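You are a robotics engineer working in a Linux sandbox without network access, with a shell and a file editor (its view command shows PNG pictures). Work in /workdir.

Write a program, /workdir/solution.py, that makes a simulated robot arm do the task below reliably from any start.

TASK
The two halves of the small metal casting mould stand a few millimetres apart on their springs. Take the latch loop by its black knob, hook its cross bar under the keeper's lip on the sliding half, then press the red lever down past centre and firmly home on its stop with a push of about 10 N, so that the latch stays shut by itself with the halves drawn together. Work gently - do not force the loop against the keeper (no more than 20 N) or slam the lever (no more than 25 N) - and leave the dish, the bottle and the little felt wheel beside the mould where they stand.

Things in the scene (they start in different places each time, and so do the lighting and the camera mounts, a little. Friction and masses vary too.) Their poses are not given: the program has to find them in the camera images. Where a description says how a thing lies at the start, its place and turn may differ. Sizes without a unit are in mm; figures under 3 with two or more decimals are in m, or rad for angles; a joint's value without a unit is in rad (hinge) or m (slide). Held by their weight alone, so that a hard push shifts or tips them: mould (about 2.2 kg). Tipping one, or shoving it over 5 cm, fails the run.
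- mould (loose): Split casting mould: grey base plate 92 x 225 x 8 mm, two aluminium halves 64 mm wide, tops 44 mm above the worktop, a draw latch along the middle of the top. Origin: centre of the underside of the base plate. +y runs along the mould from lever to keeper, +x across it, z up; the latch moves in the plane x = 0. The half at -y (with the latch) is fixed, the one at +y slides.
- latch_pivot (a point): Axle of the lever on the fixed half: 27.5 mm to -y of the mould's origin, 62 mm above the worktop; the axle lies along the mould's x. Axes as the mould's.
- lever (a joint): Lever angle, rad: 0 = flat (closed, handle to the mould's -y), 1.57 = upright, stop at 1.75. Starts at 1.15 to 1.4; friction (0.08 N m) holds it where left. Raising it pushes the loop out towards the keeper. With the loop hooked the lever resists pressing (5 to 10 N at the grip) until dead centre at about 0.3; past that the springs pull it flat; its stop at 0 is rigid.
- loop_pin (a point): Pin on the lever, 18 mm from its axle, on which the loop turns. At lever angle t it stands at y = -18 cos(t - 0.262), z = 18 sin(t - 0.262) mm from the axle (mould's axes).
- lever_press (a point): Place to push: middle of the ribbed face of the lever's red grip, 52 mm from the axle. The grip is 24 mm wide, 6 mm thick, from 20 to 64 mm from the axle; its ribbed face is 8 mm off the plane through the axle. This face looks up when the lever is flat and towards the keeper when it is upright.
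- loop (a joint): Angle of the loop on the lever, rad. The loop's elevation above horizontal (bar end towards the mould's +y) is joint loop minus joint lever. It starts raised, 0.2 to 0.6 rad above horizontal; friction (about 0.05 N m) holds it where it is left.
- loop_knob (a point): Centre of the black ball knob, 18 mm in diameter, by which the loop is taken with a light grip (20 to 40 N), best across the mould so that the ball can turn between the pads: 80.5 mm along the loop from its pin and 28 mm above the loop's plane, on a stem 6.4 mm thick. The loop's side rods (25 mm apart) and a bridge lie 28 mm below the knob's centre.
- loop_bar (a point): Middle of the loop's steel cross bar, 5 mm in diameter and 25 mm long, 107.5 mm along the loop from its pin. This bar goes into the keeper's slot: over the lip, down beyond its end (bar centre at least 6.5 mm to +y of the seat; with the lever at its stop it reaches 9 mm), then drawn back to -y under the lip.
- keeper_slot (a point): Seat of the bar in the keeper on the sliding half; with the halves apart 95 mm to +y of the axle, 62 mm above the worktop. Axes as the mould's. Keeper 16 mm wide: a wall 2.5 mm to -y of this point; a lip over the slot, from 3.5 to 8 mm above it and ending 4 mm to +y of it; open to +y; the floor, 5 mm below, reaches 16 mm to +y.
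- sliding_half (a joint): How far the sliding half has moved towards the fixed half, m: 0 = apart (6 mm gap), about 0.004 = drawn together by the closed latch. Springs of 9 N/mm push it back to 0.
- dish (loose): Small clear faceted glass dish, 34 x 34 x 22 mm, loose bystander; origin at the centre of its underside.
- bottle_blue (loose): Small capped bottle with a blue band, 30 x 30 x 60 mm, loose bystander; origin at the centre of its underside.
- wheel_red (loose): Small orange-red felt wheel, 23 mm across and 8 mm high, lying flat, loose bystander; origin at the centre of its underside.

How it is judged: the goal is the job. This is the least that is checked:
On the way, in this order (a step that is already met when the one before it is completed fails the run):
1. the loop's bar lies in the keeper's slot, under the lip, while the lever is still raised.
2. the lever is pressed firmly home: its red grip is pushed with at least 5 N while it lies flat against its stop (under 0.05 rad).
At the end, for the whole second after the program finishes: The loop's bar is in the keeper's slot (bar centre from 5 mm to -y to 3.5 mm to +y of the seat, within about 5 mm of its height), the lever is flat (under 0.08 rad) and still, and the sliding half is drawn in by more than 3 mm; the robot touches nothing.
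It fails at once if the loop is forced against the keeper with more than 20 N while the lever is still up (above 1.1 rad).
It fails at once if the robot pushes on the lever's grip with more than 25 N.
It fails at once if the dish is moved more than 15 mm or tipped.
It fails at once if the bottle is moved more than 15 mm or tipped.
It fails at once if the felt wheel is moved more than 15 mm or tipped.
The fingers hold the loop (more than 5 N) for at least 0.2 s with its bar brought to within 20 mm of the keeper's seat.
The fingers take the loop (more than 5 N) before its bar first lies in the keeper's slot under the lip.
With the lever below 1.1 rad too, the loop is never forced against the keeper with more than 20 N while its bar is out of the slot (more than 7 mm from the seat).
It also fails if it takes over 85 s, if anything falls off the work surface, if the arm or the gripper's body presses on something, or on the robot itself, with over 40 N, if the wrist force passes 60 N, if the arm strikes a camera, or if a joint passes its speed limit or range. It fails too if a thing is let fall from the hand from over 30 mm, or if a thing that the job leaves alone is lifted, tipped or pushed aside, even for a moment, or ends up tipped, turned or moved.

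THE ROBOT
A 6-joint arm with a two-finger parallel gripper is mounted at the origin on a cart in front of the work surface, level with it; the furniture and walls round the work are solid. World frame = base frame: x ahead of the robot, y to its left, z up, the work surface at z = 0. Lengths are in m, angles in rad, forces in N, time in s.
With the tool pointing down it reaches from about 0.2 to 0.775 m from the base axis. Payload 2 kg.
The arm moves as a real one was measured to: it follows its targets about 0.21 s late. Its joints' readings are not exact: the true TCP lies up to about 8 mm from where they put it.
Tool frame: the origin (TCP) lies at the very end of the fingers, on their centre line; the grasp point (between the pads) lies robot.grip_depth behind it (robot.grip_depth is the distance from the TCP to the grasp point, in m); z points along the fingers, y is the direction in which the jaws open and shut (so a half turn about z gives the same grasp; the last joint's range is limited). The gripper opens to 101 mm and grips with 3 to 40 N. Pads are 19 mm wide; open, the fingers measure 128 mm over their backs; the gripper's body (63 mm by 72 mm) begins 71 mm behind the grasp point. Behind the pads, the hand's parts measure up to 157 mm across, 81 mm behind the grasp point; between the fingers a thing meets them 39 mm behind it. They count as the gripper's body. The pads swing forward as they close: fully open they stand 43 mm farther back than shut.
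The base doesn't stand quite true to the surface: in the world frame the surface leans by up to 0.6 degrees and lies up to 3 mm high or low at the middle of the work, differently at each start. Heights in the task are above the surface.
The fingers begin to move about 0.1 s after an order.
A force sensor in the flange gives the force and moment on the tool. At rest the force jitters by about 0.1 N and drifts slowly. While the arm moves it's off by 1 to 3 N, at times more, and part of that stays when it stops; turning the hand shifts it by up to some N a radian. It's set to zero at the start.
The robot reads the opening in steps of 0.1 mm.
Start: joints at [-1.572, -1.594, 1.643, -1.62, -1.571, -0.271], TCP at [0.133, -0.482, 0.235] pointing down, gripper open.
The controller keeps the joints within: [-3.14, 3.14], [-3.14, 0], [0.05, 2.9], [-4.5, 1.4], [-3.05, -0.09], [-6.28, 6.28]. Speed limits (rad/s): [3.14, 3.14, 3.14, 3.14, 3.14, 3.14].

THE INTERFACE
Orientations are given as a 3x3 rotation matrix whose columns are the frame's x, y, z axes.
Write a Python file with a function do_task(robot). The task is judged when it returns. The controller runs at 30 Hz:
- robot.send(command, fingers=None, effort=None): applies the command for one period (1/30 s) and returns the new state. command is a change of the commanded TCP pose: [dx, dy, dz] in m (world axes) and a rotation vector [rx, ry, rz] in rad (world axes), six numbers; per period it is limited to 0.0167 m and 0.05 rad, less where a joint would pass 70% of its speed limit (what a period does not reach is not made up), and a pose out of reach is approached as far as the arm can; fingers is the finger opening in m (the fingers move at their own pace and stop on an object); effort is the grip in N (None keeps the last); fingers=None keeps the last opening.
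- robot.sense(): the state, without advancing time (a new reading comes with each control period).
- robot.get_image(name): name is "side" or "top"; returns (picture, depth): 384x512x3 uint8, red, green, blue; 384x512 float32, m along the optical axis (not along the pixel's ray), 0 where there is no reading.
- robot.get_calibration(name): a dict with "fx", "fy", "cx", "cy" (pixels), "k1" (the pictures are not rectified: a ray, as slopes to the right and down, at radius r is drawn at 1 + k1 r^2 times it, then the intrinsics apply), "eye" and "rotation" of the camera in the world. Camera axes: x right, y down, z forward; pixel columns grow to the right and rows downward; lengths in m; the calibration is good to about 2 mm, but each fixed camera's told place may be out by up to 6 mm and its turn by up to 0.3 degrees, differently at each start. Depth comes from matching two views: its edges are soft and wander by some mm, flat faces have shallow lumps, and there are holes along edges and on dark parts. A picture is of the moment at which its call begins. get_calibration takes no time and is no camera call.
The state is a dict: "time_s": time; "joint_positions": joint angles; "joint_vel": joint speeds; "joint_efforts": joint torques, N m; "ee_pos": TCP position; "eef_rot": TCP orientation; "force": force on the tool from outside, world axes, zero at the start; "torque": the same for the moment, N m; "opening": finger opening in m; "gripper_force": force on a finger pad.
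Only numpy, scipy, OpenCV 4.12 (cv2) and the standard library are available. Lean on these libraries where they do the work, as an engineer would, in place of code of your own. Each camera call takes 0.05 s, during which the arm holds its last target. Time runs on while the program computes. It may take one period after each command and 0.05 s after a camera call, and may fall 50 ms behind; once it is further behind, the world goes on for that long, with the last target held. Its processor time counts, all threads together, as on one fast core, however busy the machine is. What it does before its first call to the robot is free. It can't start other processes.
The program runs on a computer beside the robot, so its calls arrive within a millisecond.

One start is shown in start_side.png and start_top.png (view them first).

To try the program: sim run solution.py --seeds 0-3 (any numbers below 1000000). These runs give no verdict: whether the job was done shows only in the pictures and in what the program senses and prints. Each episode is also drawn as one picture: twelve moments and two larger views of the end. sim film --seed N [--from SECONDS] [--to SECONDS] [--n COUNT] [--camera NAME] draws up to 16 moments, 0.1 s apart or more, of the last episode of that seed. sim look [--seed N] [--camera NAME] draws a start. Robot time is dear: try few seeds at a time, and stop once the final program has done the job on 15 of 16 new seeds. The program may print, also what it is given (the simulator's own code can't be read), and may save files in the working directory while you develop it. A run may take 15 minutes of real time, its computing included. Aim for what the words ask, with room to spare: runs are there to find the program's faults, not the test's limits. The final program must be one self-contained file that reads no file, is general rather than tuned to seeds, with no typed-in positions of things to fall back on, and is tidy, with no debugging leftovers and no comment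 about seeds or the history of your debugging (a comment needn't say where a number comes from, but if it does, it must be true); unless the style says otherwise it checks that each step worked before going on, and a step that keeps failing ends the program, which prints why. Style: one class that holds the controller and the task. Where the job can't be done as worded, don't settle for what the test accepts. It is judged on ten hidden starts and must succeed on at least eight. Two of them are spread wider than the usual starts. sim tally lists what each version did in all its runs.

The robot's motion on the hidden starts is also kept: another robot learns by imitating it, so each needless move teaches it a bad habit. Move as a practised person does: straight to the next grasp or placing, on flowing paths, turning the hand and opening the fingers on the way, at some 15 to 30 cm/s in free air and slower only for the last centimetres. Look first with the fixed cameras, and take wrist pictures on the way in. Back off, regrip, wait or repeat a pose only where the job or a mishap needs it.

View /workdir/start_side.png

View /workdir/start_top.png

```bash
cd /workdir; ls -la; sim --help; sim run --help; sim film --help; sim look --help; nproc; python3 -c "import matplotlib; print('mpl')"
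```

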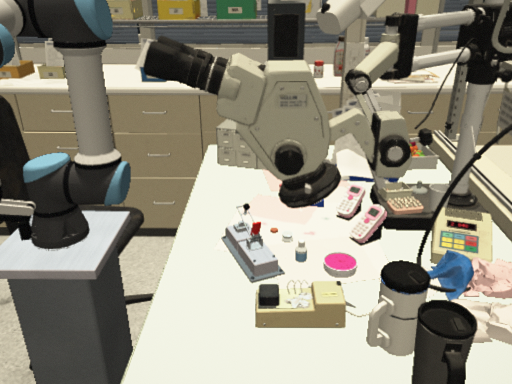

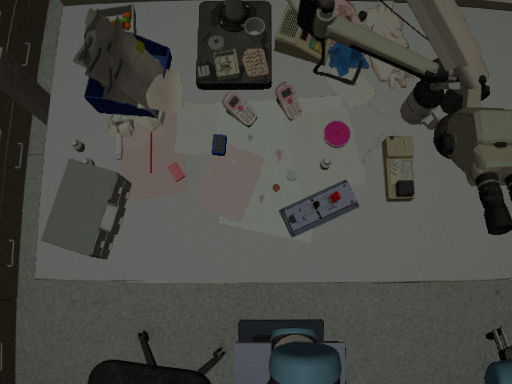

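```text
total 600
drwxr-xr-x  3 agent agent   4096 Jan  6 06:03 .
drwxr-xr-x 23 root  root    4096 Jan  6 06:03 ..
drwxr-xr-x  2 agent agent   4096 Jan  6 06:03 pics
-rw-r--r--  1 agent agent 305620 Jan  1  1970 start_side.png
-rw-r--r--  1 agent agent 291061 Jan  1  1970 start_top.png
usage: sim [-h] {run,look,film,tally} ...

positional arguments:
  {run,look,film,tally}

options:
  -h, --help            show this help message and exit
usage: sim run [-h] [--seeds SEEDS] [--film] program

positional arguments:
  program

options:
  -h, --help     show this help message and exit
  --seeds SEEDS
  --film
usage: sim film [-h] [--seed SEED] [--from START] [--to STOP] [--n N]
                [--camera CAMERA]

options:
  -h, --help       show this help message and exit
  --seed SEED
  --from START
  --to STOP
  --n N
  --camera CAMERA
usage: sim look [-h] [--seed SEED] [--camera CAMERA]

options:
  -h, --help       show this help message and exit
  --seed SEED
  --camera CAMERA
4
Traceback (most recent call last):
  File "<string>", line 1, in <module>
    import matplotlib; print('mpl')
    ^^^^^^^^^^^^^^^^^
ModuleNotFoundError: No module named 'matplotlib'
```

```bash
cd /workdir; mkdir -p data; cat > cap.py <<'E'
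import numpy as np, pickle, time, os
def do_task(robot):
    d={}
    for n in ("side","top"):
        d[n]=[robot.get_image(n) for _ in range(4)]
        d[n+"_cal"]=robot.get_calibration(n)
    d['s']=robot.sense()
    print(d['side_cal'],d['top_cal'],d['s'],robot.grip_depth, [a for a in dir(robot) if not a.startswith('_')])
    k="%.5f"%d['top_cal']['eye'][0]
    print(k)
    pickle.dump(d,open("data/c_%s.pkl"%k,"wb"))
E
time sim run cap.py --seeds 0-5; ls data pics
```

```text
seed 0: ran (1.7 s)
  peaks (forces smoothed over 0.04 s; joint_speed as a share of its limit): {'wrist_N': 0.02, 'joint_speed': 0.0}
  printed:
    {'fx': 467.36404151087413, 'fy': 467.36404151087413, 'cx': 253.6932752098961, 'cy': 192.02667106627158, 'k1': 0.05316809172986898, 'eye': array([ 0.59476465, -1.12162814,  0.67775098]), 'rotation': array([[ 0.99945071, -0.00757023, -0.03226413],
           [ 0.02581644, -0.43259209,  0.90122006],
           [-0.02077965, -0.90155797, -0.43215903]])} {'fx': 480.65971283060975, 'fy': 480.65971283060975, 'cx': 261.38982569394966, 'cy': 200.34197650027485, 'k1': -0.17437355181182795, 'eye': array([0.30786001, 0.07586146, 1.39812818]), 'rotation': array([[-0.00461582, -0.97958808,  0.20096238],
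           [-0.99997902,  0.00543496,  0.00352452],
           [-0.0045448 , -0.2009419 , -0.97959262]])} {'time_s': 0.4, 'joint_positions': array([-1.572276, -1.593888,  1.643376, -1.620312, -1.570812, -0.27132 ]), 'joint_vel': array([-0.00022385,  0.00025267,  0.00094275, -0.00088574,  0.00057735,
            0.0006634 ]), 'joint_efforts': array([-3.67988593e-03, -2.13630571e+01, -2.24729076e+01, -2.40338086e+00,
           -5.20253647e-02, -5.50126197e-02]), 'ee_pos': array([ 0.13328184, -0.48191396,  0.23500108]), 'eef_rot': array([[ 2.66577545e-01, -9.63813474e-01, -1.57141352e-05],
           [-9.63813474e-01, -2.66577544e-01, -2.76499836e-05],
           [ 2.24603912e-05,  2.25163600e-05, -9.99999999e-01]]), 'force': array([0.10034914, 0.15087815, 0.1147943 ]), 'torque': array([-0.00526092,  0.00534207, -0.00217836]), 'gripper_force': 0.0, 'opening': 0.100845} 0.015 ['Unreachable', 'get_calibration', 'get_image', 'grip_depth', 'send', 'sense']
    0.30786
seed 1: ran (1.7 s)
  peaks (forces smoothed over 0.04 s; joint_speed as a share of its limit): {'wrist_N': 0.02, 'joint_speed': 0.0}
  printed:
    {'fx': 467.36404151087413, 'fy': 467.36404151087413, 'cx': 253.6932752098961, 'cy': 192.02667106627158, 'k1': 0.05316809172986898, 'eye': array([ 0.61807108, -1.112459  ,  0.70494827]), 'rotation': array([[ 0.99884332,  0.00414842, -0.0479043 ],
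           [ 0.0442952 , -0.46699521,  0.88314971],
           [-0.0187074 , -0.88425011, -0.4666388 ]])} {'fx': 480.65971283060975, 'fy': 480.65971283060975, 'cx': 261.38982569394966, 'cy': 200.34197650027485, 'k1': -0.17437355181182795, 'eye': array([0.31891845, 0.07371465, 1.39276852]), 'rotation': array([[-0.01898858, -0.98544696,  0.16891925],
           [-0.99981137,  0.01802565, -0.00723232],
           [ 0.00408219, -0.16902472, -0.98560336]])} {'time_s': 0.4, 'joint_positions': array([-1.5723  , -1.593912,  1.643388, -1.620276, -1.570812, -0.271296]), 'joint_vel': array([ 0.00035756,  0.00116627,  0.00031488, -0.00066513,  0.00025625,
           -0.00010727]), 'joint_efforts': array([ 2.10158313e-01, -2.15976529e+01, -2.24266261e+01, -2.43521741e+00,
            2.30858675e-02, -1.06899302e-02]), 'ee_pos': array([ 0.13327031, -0.48189919,  0.23500315]), 'eef_rot': array([[ 2.66531282e-01, -9.63826268e-01, -1.56787107e-05],
           [-9.63826269e-01, -2.66531281e-01, -3.64963358e-06],
           [-6.61254135e-07,  1.60842947e-05, -1.00000000e+00]]), 'force': array([ 0.26161918,  0.03645046, -0.06761046]), 'torque': array([ 0.00302723, -0.00155499,  0.00124092]), 'gripper_force': 0.0, 'opening': 0.100845} 0.015 ['Unreachable', 'get_calibration', 'get_image', 'grip_depth', 'send', 'sense']
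    0.31892
seed 2: ran (1.7 s)
  peaks (forces smoothed over 0.04 s; joint_speed as a share of its limit): {'wrist_N': 0.02, 'joint_speed': 0.0}
  printed:
    {'fx': 467.36404151087413, 'fy': 467.36404151087413, 'cx': 253.6932752098961, 'cy': 192.02667106627158, 'k1': 0.05316809172986898, 'eye': array([ 0.61608527, -1.12272353,  0.6912329 ]), 'rotation': array([[ 0.99940969,  0.00229463, -0.0342785 ],
           [ 0.03195799, -0.42827086,  0.90308513],
           [-0.01260823, -0.9036475 , -0.42809138]])} {'fx': 480.65971283060975, 'fy': 480.65971283060975, 'cx': 261.38982569394966, 'cy': 200.34197650027485, 'k1': -0.17437355181182795, 'eye': array([0.291169  , 0.0555814 , 1.41861119]), 'rotation': array([[-0.02889811, -0.97978582,  0.19795114],
           [-0.99946213,  0.03139381,  0.00948033],
           [-0.01550313, -0.1975707 , -0.98016604]])} {'time_s': 0.4, 'joint_positions': array([-1.572312, -1.593912,  1.643388, -1.620276, -1.570764, -0.27132 ]), 'joint_vel': array([ 2.74397135e-04, -2.22570301e-04,  9.37323165e-04, -3.30469186e-04,
            1.11964700e-03,  8.87858975e-05]), 'joint_efforts': array([-1.37755668e-01, -2.12796321e+01, -2.24630159e+01, -2.42602385e+00,
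            7.71684873e-04, -1.24506127e-02]), 'ee_pos': array([ 0.13328053, -0.48190082,  0.23500315]), 'eef_rot': array([[ 2.66542847e-01, -9.63823070e-01,  3.23211904e-05],
           [-9.63823070e-01, -2.66542848e-01, -3.72219772e-06],
           [ 1.22025222e-05, -3.01597838e-05, -9.99999999e-01]]), 'force': array([ 0.22126205, -0.13874011,  0.12949869]), 'torque': array([-0.00232386,  0.00132675, -0.00496694]), 'gripper_force': 0.0, 'opening': 0.100845} 0.015 ['Unreachable', 'get_calibration', 'get_image', 'grip_depth', 'send', 'sense']
    0.29117
seed 3: ran (1.7 s)
  peaks (forces smoothed over 0.04 s; joint_speed as a share of its limit): {'wrist_N': 0.03, 'joint_speed': 0.0}
  printed:
    {'fx': 467.36404151087413, 'fy': 467.36404151087413, 'cx': 253.6932752098961, 'cy': 192.02667106627158, 'k1': 0.05316809172986898, 'eye': array([ 0.58737907, -1.12235118,  0.69117814]), 'rotation': array([[ 0.99879932,  0.04674298, -0.01466304],
           [ 0.03408251, -0.44802576,  0.89337075],
           [ 0.03518939, -0.89279786, -0.44908095]])} {'fx': 480.65971283060975, 'fy': 480.65971283060975, 'cx': 261.38982569394966, 'cy': 200.34197650027485, 'k1': -0.17437355181182795, 'eye': array([0.29489753, 0.06093605, 1.40968725]), 'rotation': array([[-0.01223128, -0.9809763 ,  0.19374182],
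           [-0.99989246,  0.01356679,  0.00556789],
           [-0.00809042, -0.19365288, -0.98103675]])} {'time_s': 0.4, 'joint_positions': array([-1.572312, -1.5939  ,  1.643376, -1.620288, -1.570848, -0.27126 ]), 'joint_vel': array([-0.0002138 ,  0.00062636,  0.00071541, -0.00049263,  0.00039752,
            0.00047089]), 'joint_efforts': array([-3.19648707e-01, -2.14957364e+01, -2.24622406e+01, -2.39722889e+00,
            6.75835299e-03,  8.41169755e-02]), 'ee_pos': array([ 0.1332525 , -0.48190987,  0.23500446]), 'eef_rot': array([[ 2.66485017e-01, -9.63839060e-01, -5.16969012e-05],
           [-9.63839061e-01, -2.66485017e-01, -1.55948674e-05],
           [ 1.25449277e-06,  5.39832912e-05, -9.99999999e-01]]), 'force': array([-0.04347878, -0.19873096,  0.00949927]), 'torque': array([-0.00758934,  0.00743836,  0.00503701]), 'gripper_force': 0.0, 'opening': 0.100845} 0.015 ['Unreachable', 'get_calibration', 'get_image', 'grip_depth', 'send', 'sense']
    0.29490
seed 4: ran (1.7 s)
  peaks (forces smoothed over 0.04 s; joint_speed as a share of its limit): {'wrist_N': 0.02, 'joint_speed': 0.0}
  printed:
    {'fx': 467.36404151087413, 'fy': 467.36404151087413, 'cx': 253.6932752098961, 'cy': 192.02667106627158, 'k1': 0.05316809172986898, 'eye': array([ 0.60636549, -1.11031272,  0.71081043]), 'rotation': array([[ 0.99914862,  0.0299587 , -0.02836392],
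           [ 0.03883988, -0.45125205,  0.89155093],
           [ 0.01391043, -0.89189353, -0.45203145]])} {'fx': 480.65971283060975, 'fy': 480.65971283060975, 'cx': 261.38982569394966, 'cy': 200.34197650027485, 'k1': -0.17437355181182795, 'eye': array([0.31743896, 0.07460122, 1.39180202]), 'rotation': array([[-0.07328643, -0.97741536,  0.19821279],
           [-0.99729934,  0.07278183, -0.00984008],
           [-0.00480845, -0.19839863, -0.98010962]])} {'time_s': 0.4, 'joint_positions': array([-1.572312, -1.593924,  1.643364, -1.6203  , -1.570788, -0.271308]), 'joint_vel': array([ 7.19063848e-05, -2.17415902e-04,  1.99173229e-04, -1.35032299e-03,
            7.34489385e-04,  7.31007119e-05]), 'joint_efforts': array([  0.1129572 , -21.63695837, -22.51169142,  -2.37351782,
             0.03158742,  -0.03963672]), 'ee_pos': array([ 0.1332725 , -0.48191641,  0.23502312]), 'eef_rot': array([[ 2.66531282e-01, -9.63826269e-01,  8.23027760e-06],
           [-9.63826266e-01, -2.66531282e-01, -6.36857526e-05],
           [ 6.35756277e-05,  9.04168753e-06, -9.99999998e-01]]), 'force': array([ 0.04139129, -0.09783181,  0.09117507]), 'torque': array([ 0.00561755, -0.00210812, -0.0050986 ]), 'gripper_force': 0.0, 'opening': 0.100845} 0.015 ['Unreachable', 'get_calibration', 'get_image', 'grip_depth', 'send', 'sense']
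    0.31744
seed 5: ran (1.7 s)
  peaks (forces smoothed over 0.04 s; joint_speed as a share of its limit): {'wrist_N': 0.02, 'joint_speed': 0.0}
  printed:
    {'fx': 467.36404151087413, 'fy': 467.36404151087413, 'cx': 253.6932752098961, 'cy': 192.02667106627158, 'k1': 0.05316809172986898, 'eye': array([ 0.62431609, -1.12808965,  0.67863246]), 'rotation': array([[ 0.99853322,  0.005128  , -0.05389916],
           [ 0.05090335, -0.42808221,  0.90230509],
           [-0.01844625, -0.90372525, -0.42771533]])} {'fx': 480.65971283060975, 'fy': 480.65971283060975, 'cx': 261.38982569394966, 'cy': 200.34197650027485, 'k1': -0.17437355181182795, 'eye': array([0.28293166, 0.05952823, 1.41795813]), 'rotation': array([[-0.03758958, -0.97710643,  0.20940401],
           [-0.99922015,  0.03928716,  0.00395154],
           [-0.01208796, -0.20909217, -0.97782122]])} {'time_s': 0.4, 'joint_positions': array([-1.572288, -1.593924,  1.643388, -1.620288, -1.570788, -0.271344]), 'joint_vel': array([-0.00103727,  0.00013136, -0.00104142,  0.00084677, -0.00118933,
           -0.00039692]), 'joint_efforts': array([-1.65104947e-01, -2.12065211e+01, -2.24175706e+01, -2.43675684e+00,
            1.33406407e-03, -4.33877798e-02]), 'ee_pos': array([ 0.13328409, -0.48190074,  0.23501013]), 'eef_rot': array([[ 2.66589111e-01, -9.63810275e-01,  8.28550627e-06],
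           [-9.63810275e-01, -2.66589111e-01, -2.76855952e-05],
           [ 2.88924868e-05, -6.04977880e-07, -1.00000000e+00]]), 'force': array([ 0.13170293,  0.02387989, -0.03135312]), 'torque': array([-6.61479597e-05, -8.19400917e-03, -4.88250644e-03]), 'gripper_force': 0.0, 'opening': 0.100845} 0.015 ['Unreachable', 'get_calibration', 'get_image', 'grip_depth', 'send', 'sense']
    0.28293
6 run
data:
c_0.28293.pkl
c_0.29117.pkl
c_0.29490.pkl
c_0.30786.pkl
c_0.31744.pkl
c_0.31892.pkl

pics:

real	0m22.969s
user	0m0.061s
sys	0m0.008s
```

```bash
cd /workdir; i=0; for k in 0.30786 0.31892 0.29117 0.29490 0.31744 0.28293; do mv data/c_$k.pkl data/s$i.pkl; i=$((i+1)); done
cat > v.py <<'E'
import pickle,cv2,numpy as np
rows=[]
for i in range(6):
    d=pickle.load(open(f'data/s{i}.pkl','rb'))
    rows.append(np.vstack([d['side'][0][0],d['top'][0][0]]))
im=np.vstack([np.hstack(rows[:3]),np.hstack(rows[3:])])
cv2.imwrite('pics/all.png',im[...,::-1])
for n in ('side','top'):
    a=np.array([x[0] for x in d[n]]).astype(float); b=np.array([x[1] for x in d[n]])
    ok=(b>0).all(0)
    print(n,a.std(0).mean(),np.median(b.std(0)[ok]),ok.mean())
E
python3 v.py; sim look --seed 0; ls pics
```

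View /workdir/pics/all.png

```text
side 1.026804040129316 0.0023142297 0.8121388753255209
top 1.2284703549935743 0.002953736 0.85693359375
picture: /workdir/pics/look_1.png
all.png
look_1.png
```

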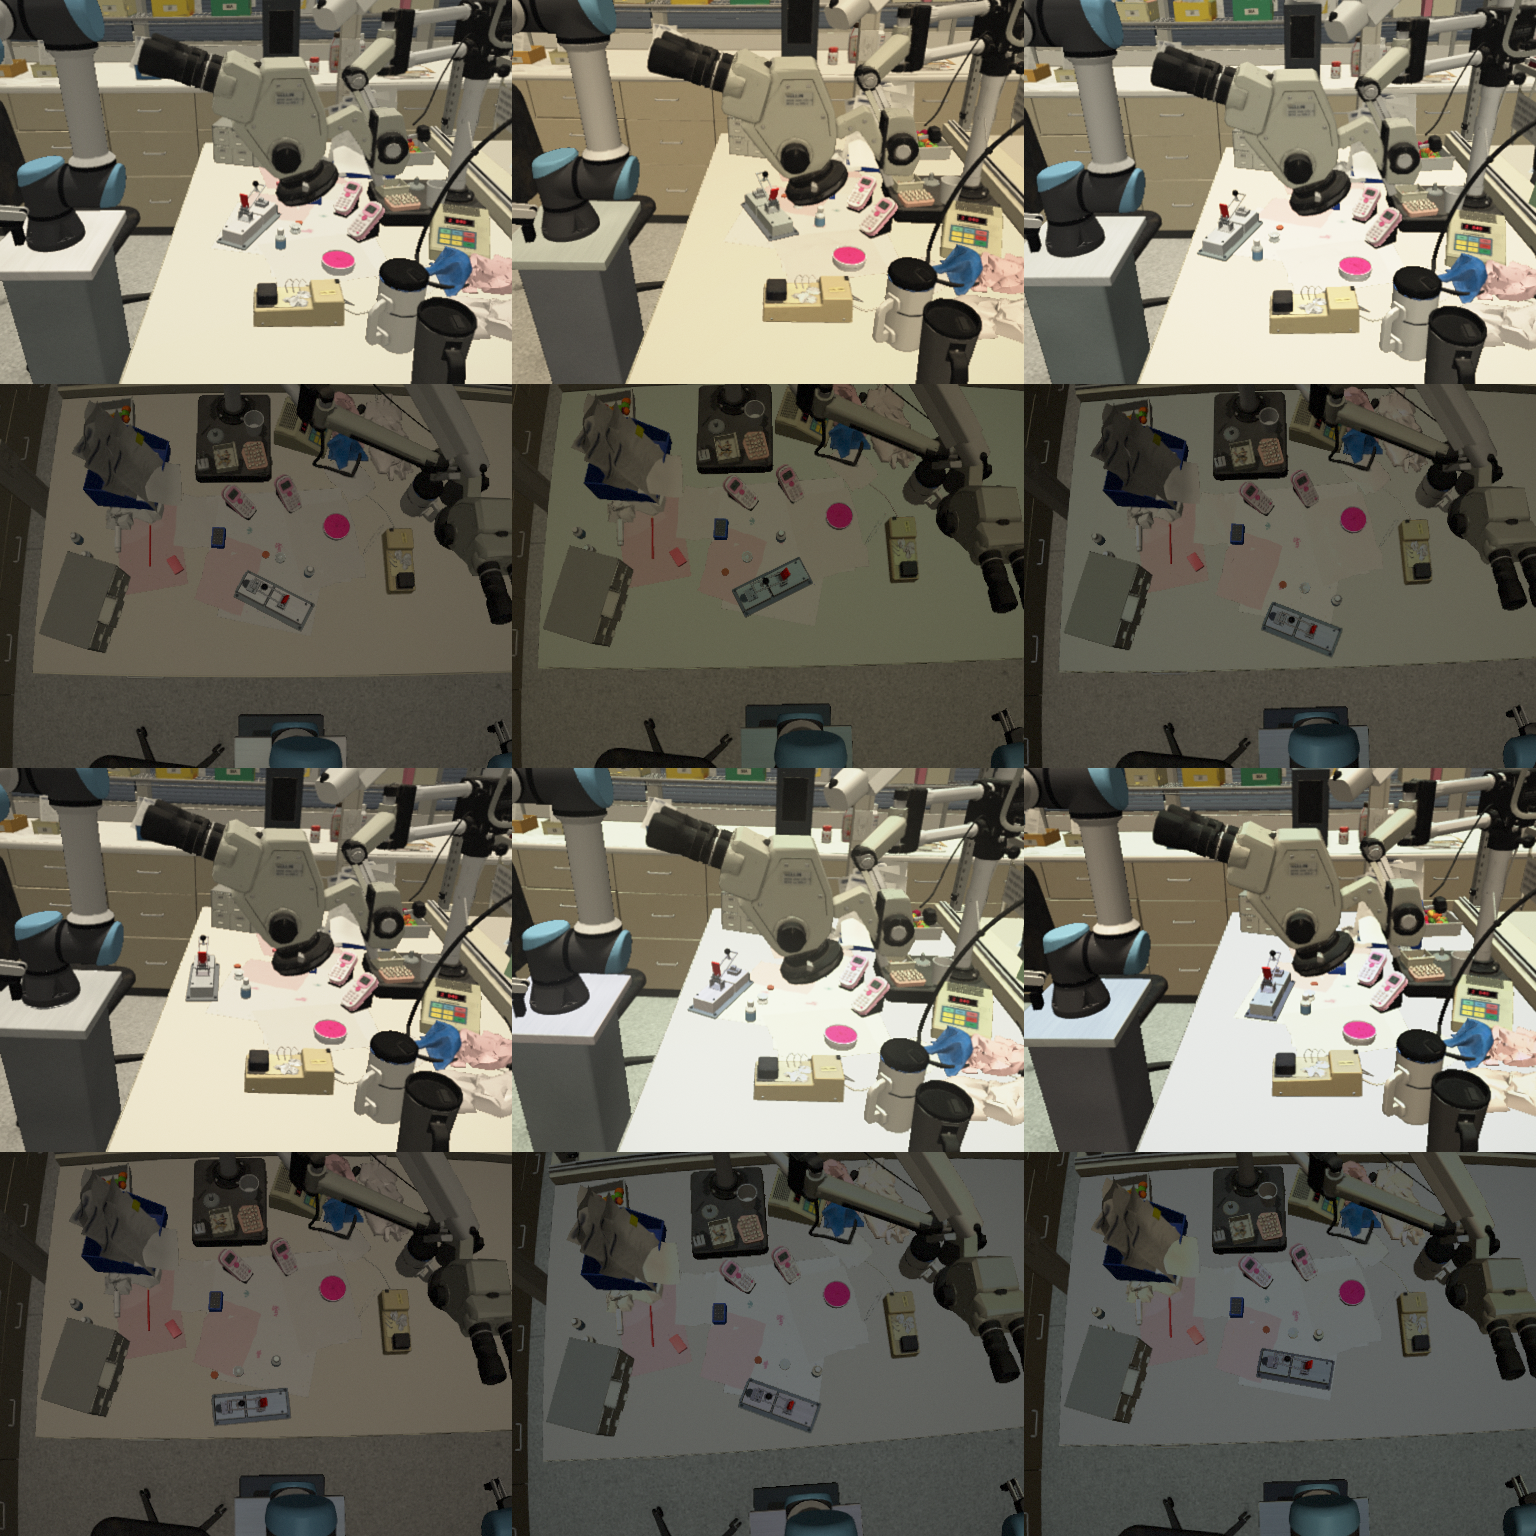

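```bash
cd /workdir; cat > v.py <<'E'
import pickle,cv2,numpy as np
C={0:((248,215),(274,216)),1:((255,205),(260,202)),3:((203,200),(251,254))}
rows=[]
for i,cs in C.items():
    d=pickle.load(open(f'data/s{i}.pkl','rb'))
    r=[]
    for n,(u,v) in zip(('side','top'),cs):
        a=np.array([x[0] for x in d[n]]).astype(float).mean(0)[v-48:v+48,u-48:u+48]
        if n=='top': a=a*2.2
        z=d[n][0][1][v-48:v+48,u-48:u+48]
        lo,hi=np.percentile(z[z>0],[0.2,99])
        zc=cv2.applyColorMap(np.clip((z-lo)/(hi-lo)*255,0,255).astype(np.uint8),cv2.COLORMAP_TURBO); zc[z==0]=0
        r+= [cv2.resize(np.clip(a,0,255).astype(np.uint8)[...,::-1],None,fx=5,fy=5,interpolation=cv2.INTER_NEAREST),cv2.resize(zc,None,fx=5,fy=5,interpolation=cv2.INTER_NEAREST)]
    rows.append(np.hstack(r))
cv2.imwrite('pics/z.png',np.vstack(rows))
E
python3 v.py
```

View /workdir/pics/z.png

View /workdir/pics/look_1.png

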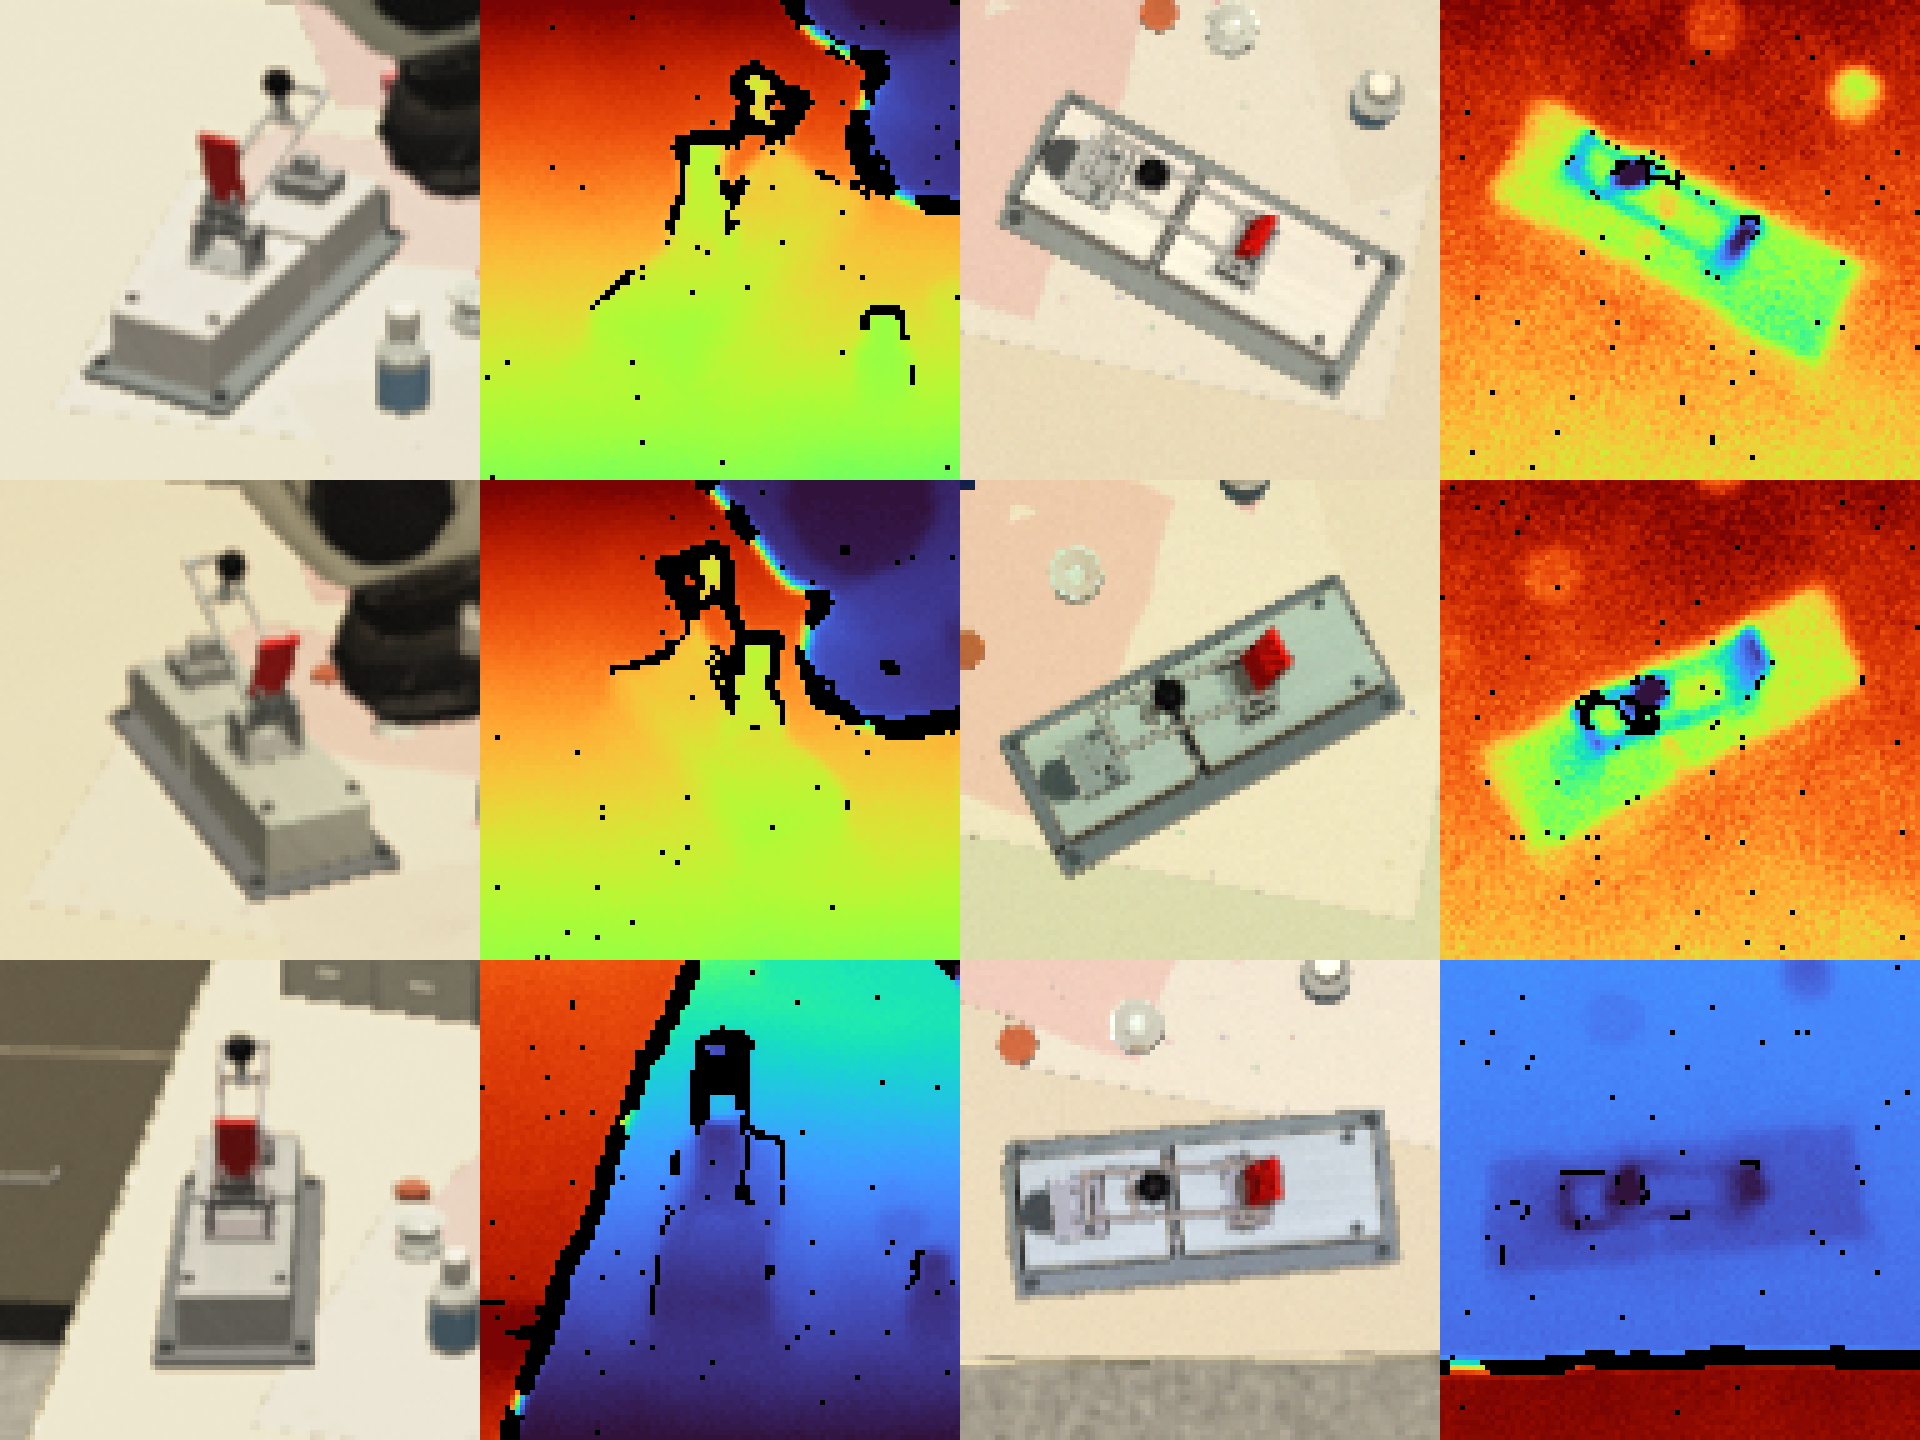

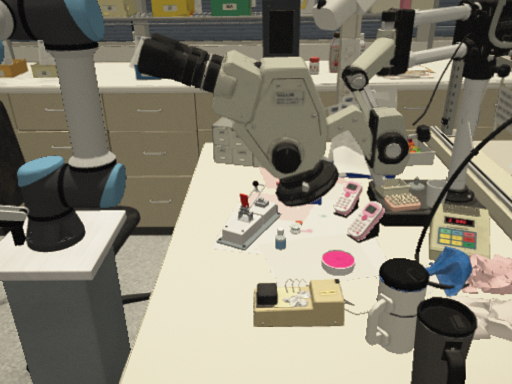

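```bash
cd /workdir; cat > u.py <<'E'
import pickle,cv2,numpy as np
def rays(c,uv):
    d=(np.asarray(uv,float)-[c['cx'],c['cy']])/[c['fx'],c['fy']]; s=d.copy()
    for _ in range(8): s=d/(1+c['k1']*(s*s).sum(-1,keepdims=True))
    return np.concatenate([s,np.ones_like(s[...,:1])],-1)@c['rotation'].T
def proj(c,p):
    q=(np.asarray(p)-c['eye'])@c['rotation']; s=q[...,:2]/q[...,2:]
    return s*(1+c['k1']*(s*s).sum(-1,keepdims=True))*[c['fx'],c['fy']]+[c['cx'],c['cy']]
def cloud(c,z):
    uv=np.stack(np.meshgrid(np.arange(512),np.arange(384)),-1)
    return c['eye']+rays(c,uv)*z[...,None]
E
cat > v.py <<'E'
from u import *
out=[]
for i in range(6):
    d=pickle.load(open(f'data/s{i}.pkl','rb'))
    H=np.zeros((300,400))
    for n in ('side','top'):
        z=d[n][0][1]; P=cloud(d[n+'_cal'],z)[z>0]
        T=P[(abs(P[:,2])<0.02)&(P[:,0]>.33)&(P[:,0]<.7)&(abs(P[:,1])<.3)]
        for _ in range(4):
            A=np.c_[T[:,0]-.48,T[:,1],np.ones(len(T))]; k=np.linalg.lstsq(A,T[:,2],rcond=None)[0]; r=T[:,2]-A@k; T=T[abs(r)<2.5*r.std()]
        M=P[(P[:,2]>.15)&(P[:,0]>.25)&(P[:,1]<0)&(P[:,1]>-.8)]; rr=np.hypot(M[:,0],M[:,1]); o=np.argsort(rr)[10]
        print(i,n,k.round(4),r.std().round(4),'nearest',M[o].round(3),rr[o].round(3))
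        a=((1.0-P[:,0])/0.004).astype(int); b=((0.7-P[:,1])/0.004).astype(int); ok=(a>=0)&(a<300)&(b>=0)&(b<400)
        np.maximum.at(H,(a[ok],b[ok]),P[ok,2])
    if i==0:
        im=cv2.resize(cv2.applyColorMap((np.clip(H/0.8,0,1)*255).astype(np.uint8),cv2.COLORMAP_TURBO),None,fx=3,fy=3,interpolation=0)
        for x in np.arange(-.1,1,.1): cv2.line(im,(0,int((1-x)*750)),(1200,int((1-x)*750)),(128,128,128)); cv2.putText(im,'%.1f'%x,(0,int((1-x)*750)),0,.5,(255,255,255))
        for y in np.arange(-.8,.7,.1): cv2.line(im,(int((.7-y)*750),0),(int((.7-y)*750),900),(128,128,128)); cv2.putText(im,'%.1f'%y,(int((.7-y)*750),890),0,.5,(255,255,255))
        cv2.imwrite('pics/z.png',im)
E
python3 v.py
```

View /workdir/pics/z.png

```text
0 side [0.0055 0.0052 0.0042] 0.0024 nearest [ 0.425 -0.219  0.558] 0.479
0 top [0.0053 0.0068 0.0057] 0.0033 nearest [ 0.412 -0.346  0.566] 0.538
1 side [ 0.0009 -0.0011 -0.0025] 0.0024 nearest [ 0.408 -0.273  0.573] 0.491
1 top [-0.0019  0.0046 -0.0023] 0.0034 nearest [ 0.413 -0.331  0.568] 0.53
2 side [ 0.0116  0.0103 -0.0023] 0.0024 nearest [ 0.453 -0.253  0.546] 0.519
2 top [0.0117 0.01   0.0039] 0.0035 nearest [ 0.416 -0.343  0.56 ] 0.539
3 side [ 0.0148 -0.0033 -0.0093] 0.0022 nearest [ 0.419 -0.187  0.542] 0.458
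3 top [ 0.013   0.0006 -0.0016] 0.0033 nearest [ 0.411 -0.341  0.567] 0.534
4 side [-0.0017 -0.0006  0.0064] 0.0023 nearest [ 0.461 -0.035  0.397] 0.463
4 top [-0.0043 -0.0007 -0.0015] 0.0033 nearest [ 0.41  -0.333  0.571] 0.528
5 side [ 0.0092  0.012  -0.    ] 0.0022 nearest [ 0.403 -0.239  0.561] 0.468
5 top [ 0.0088  0.0116 -0.0034] 0.0034 nearest [ 0.41  -0.348  0.561] 0.538
```

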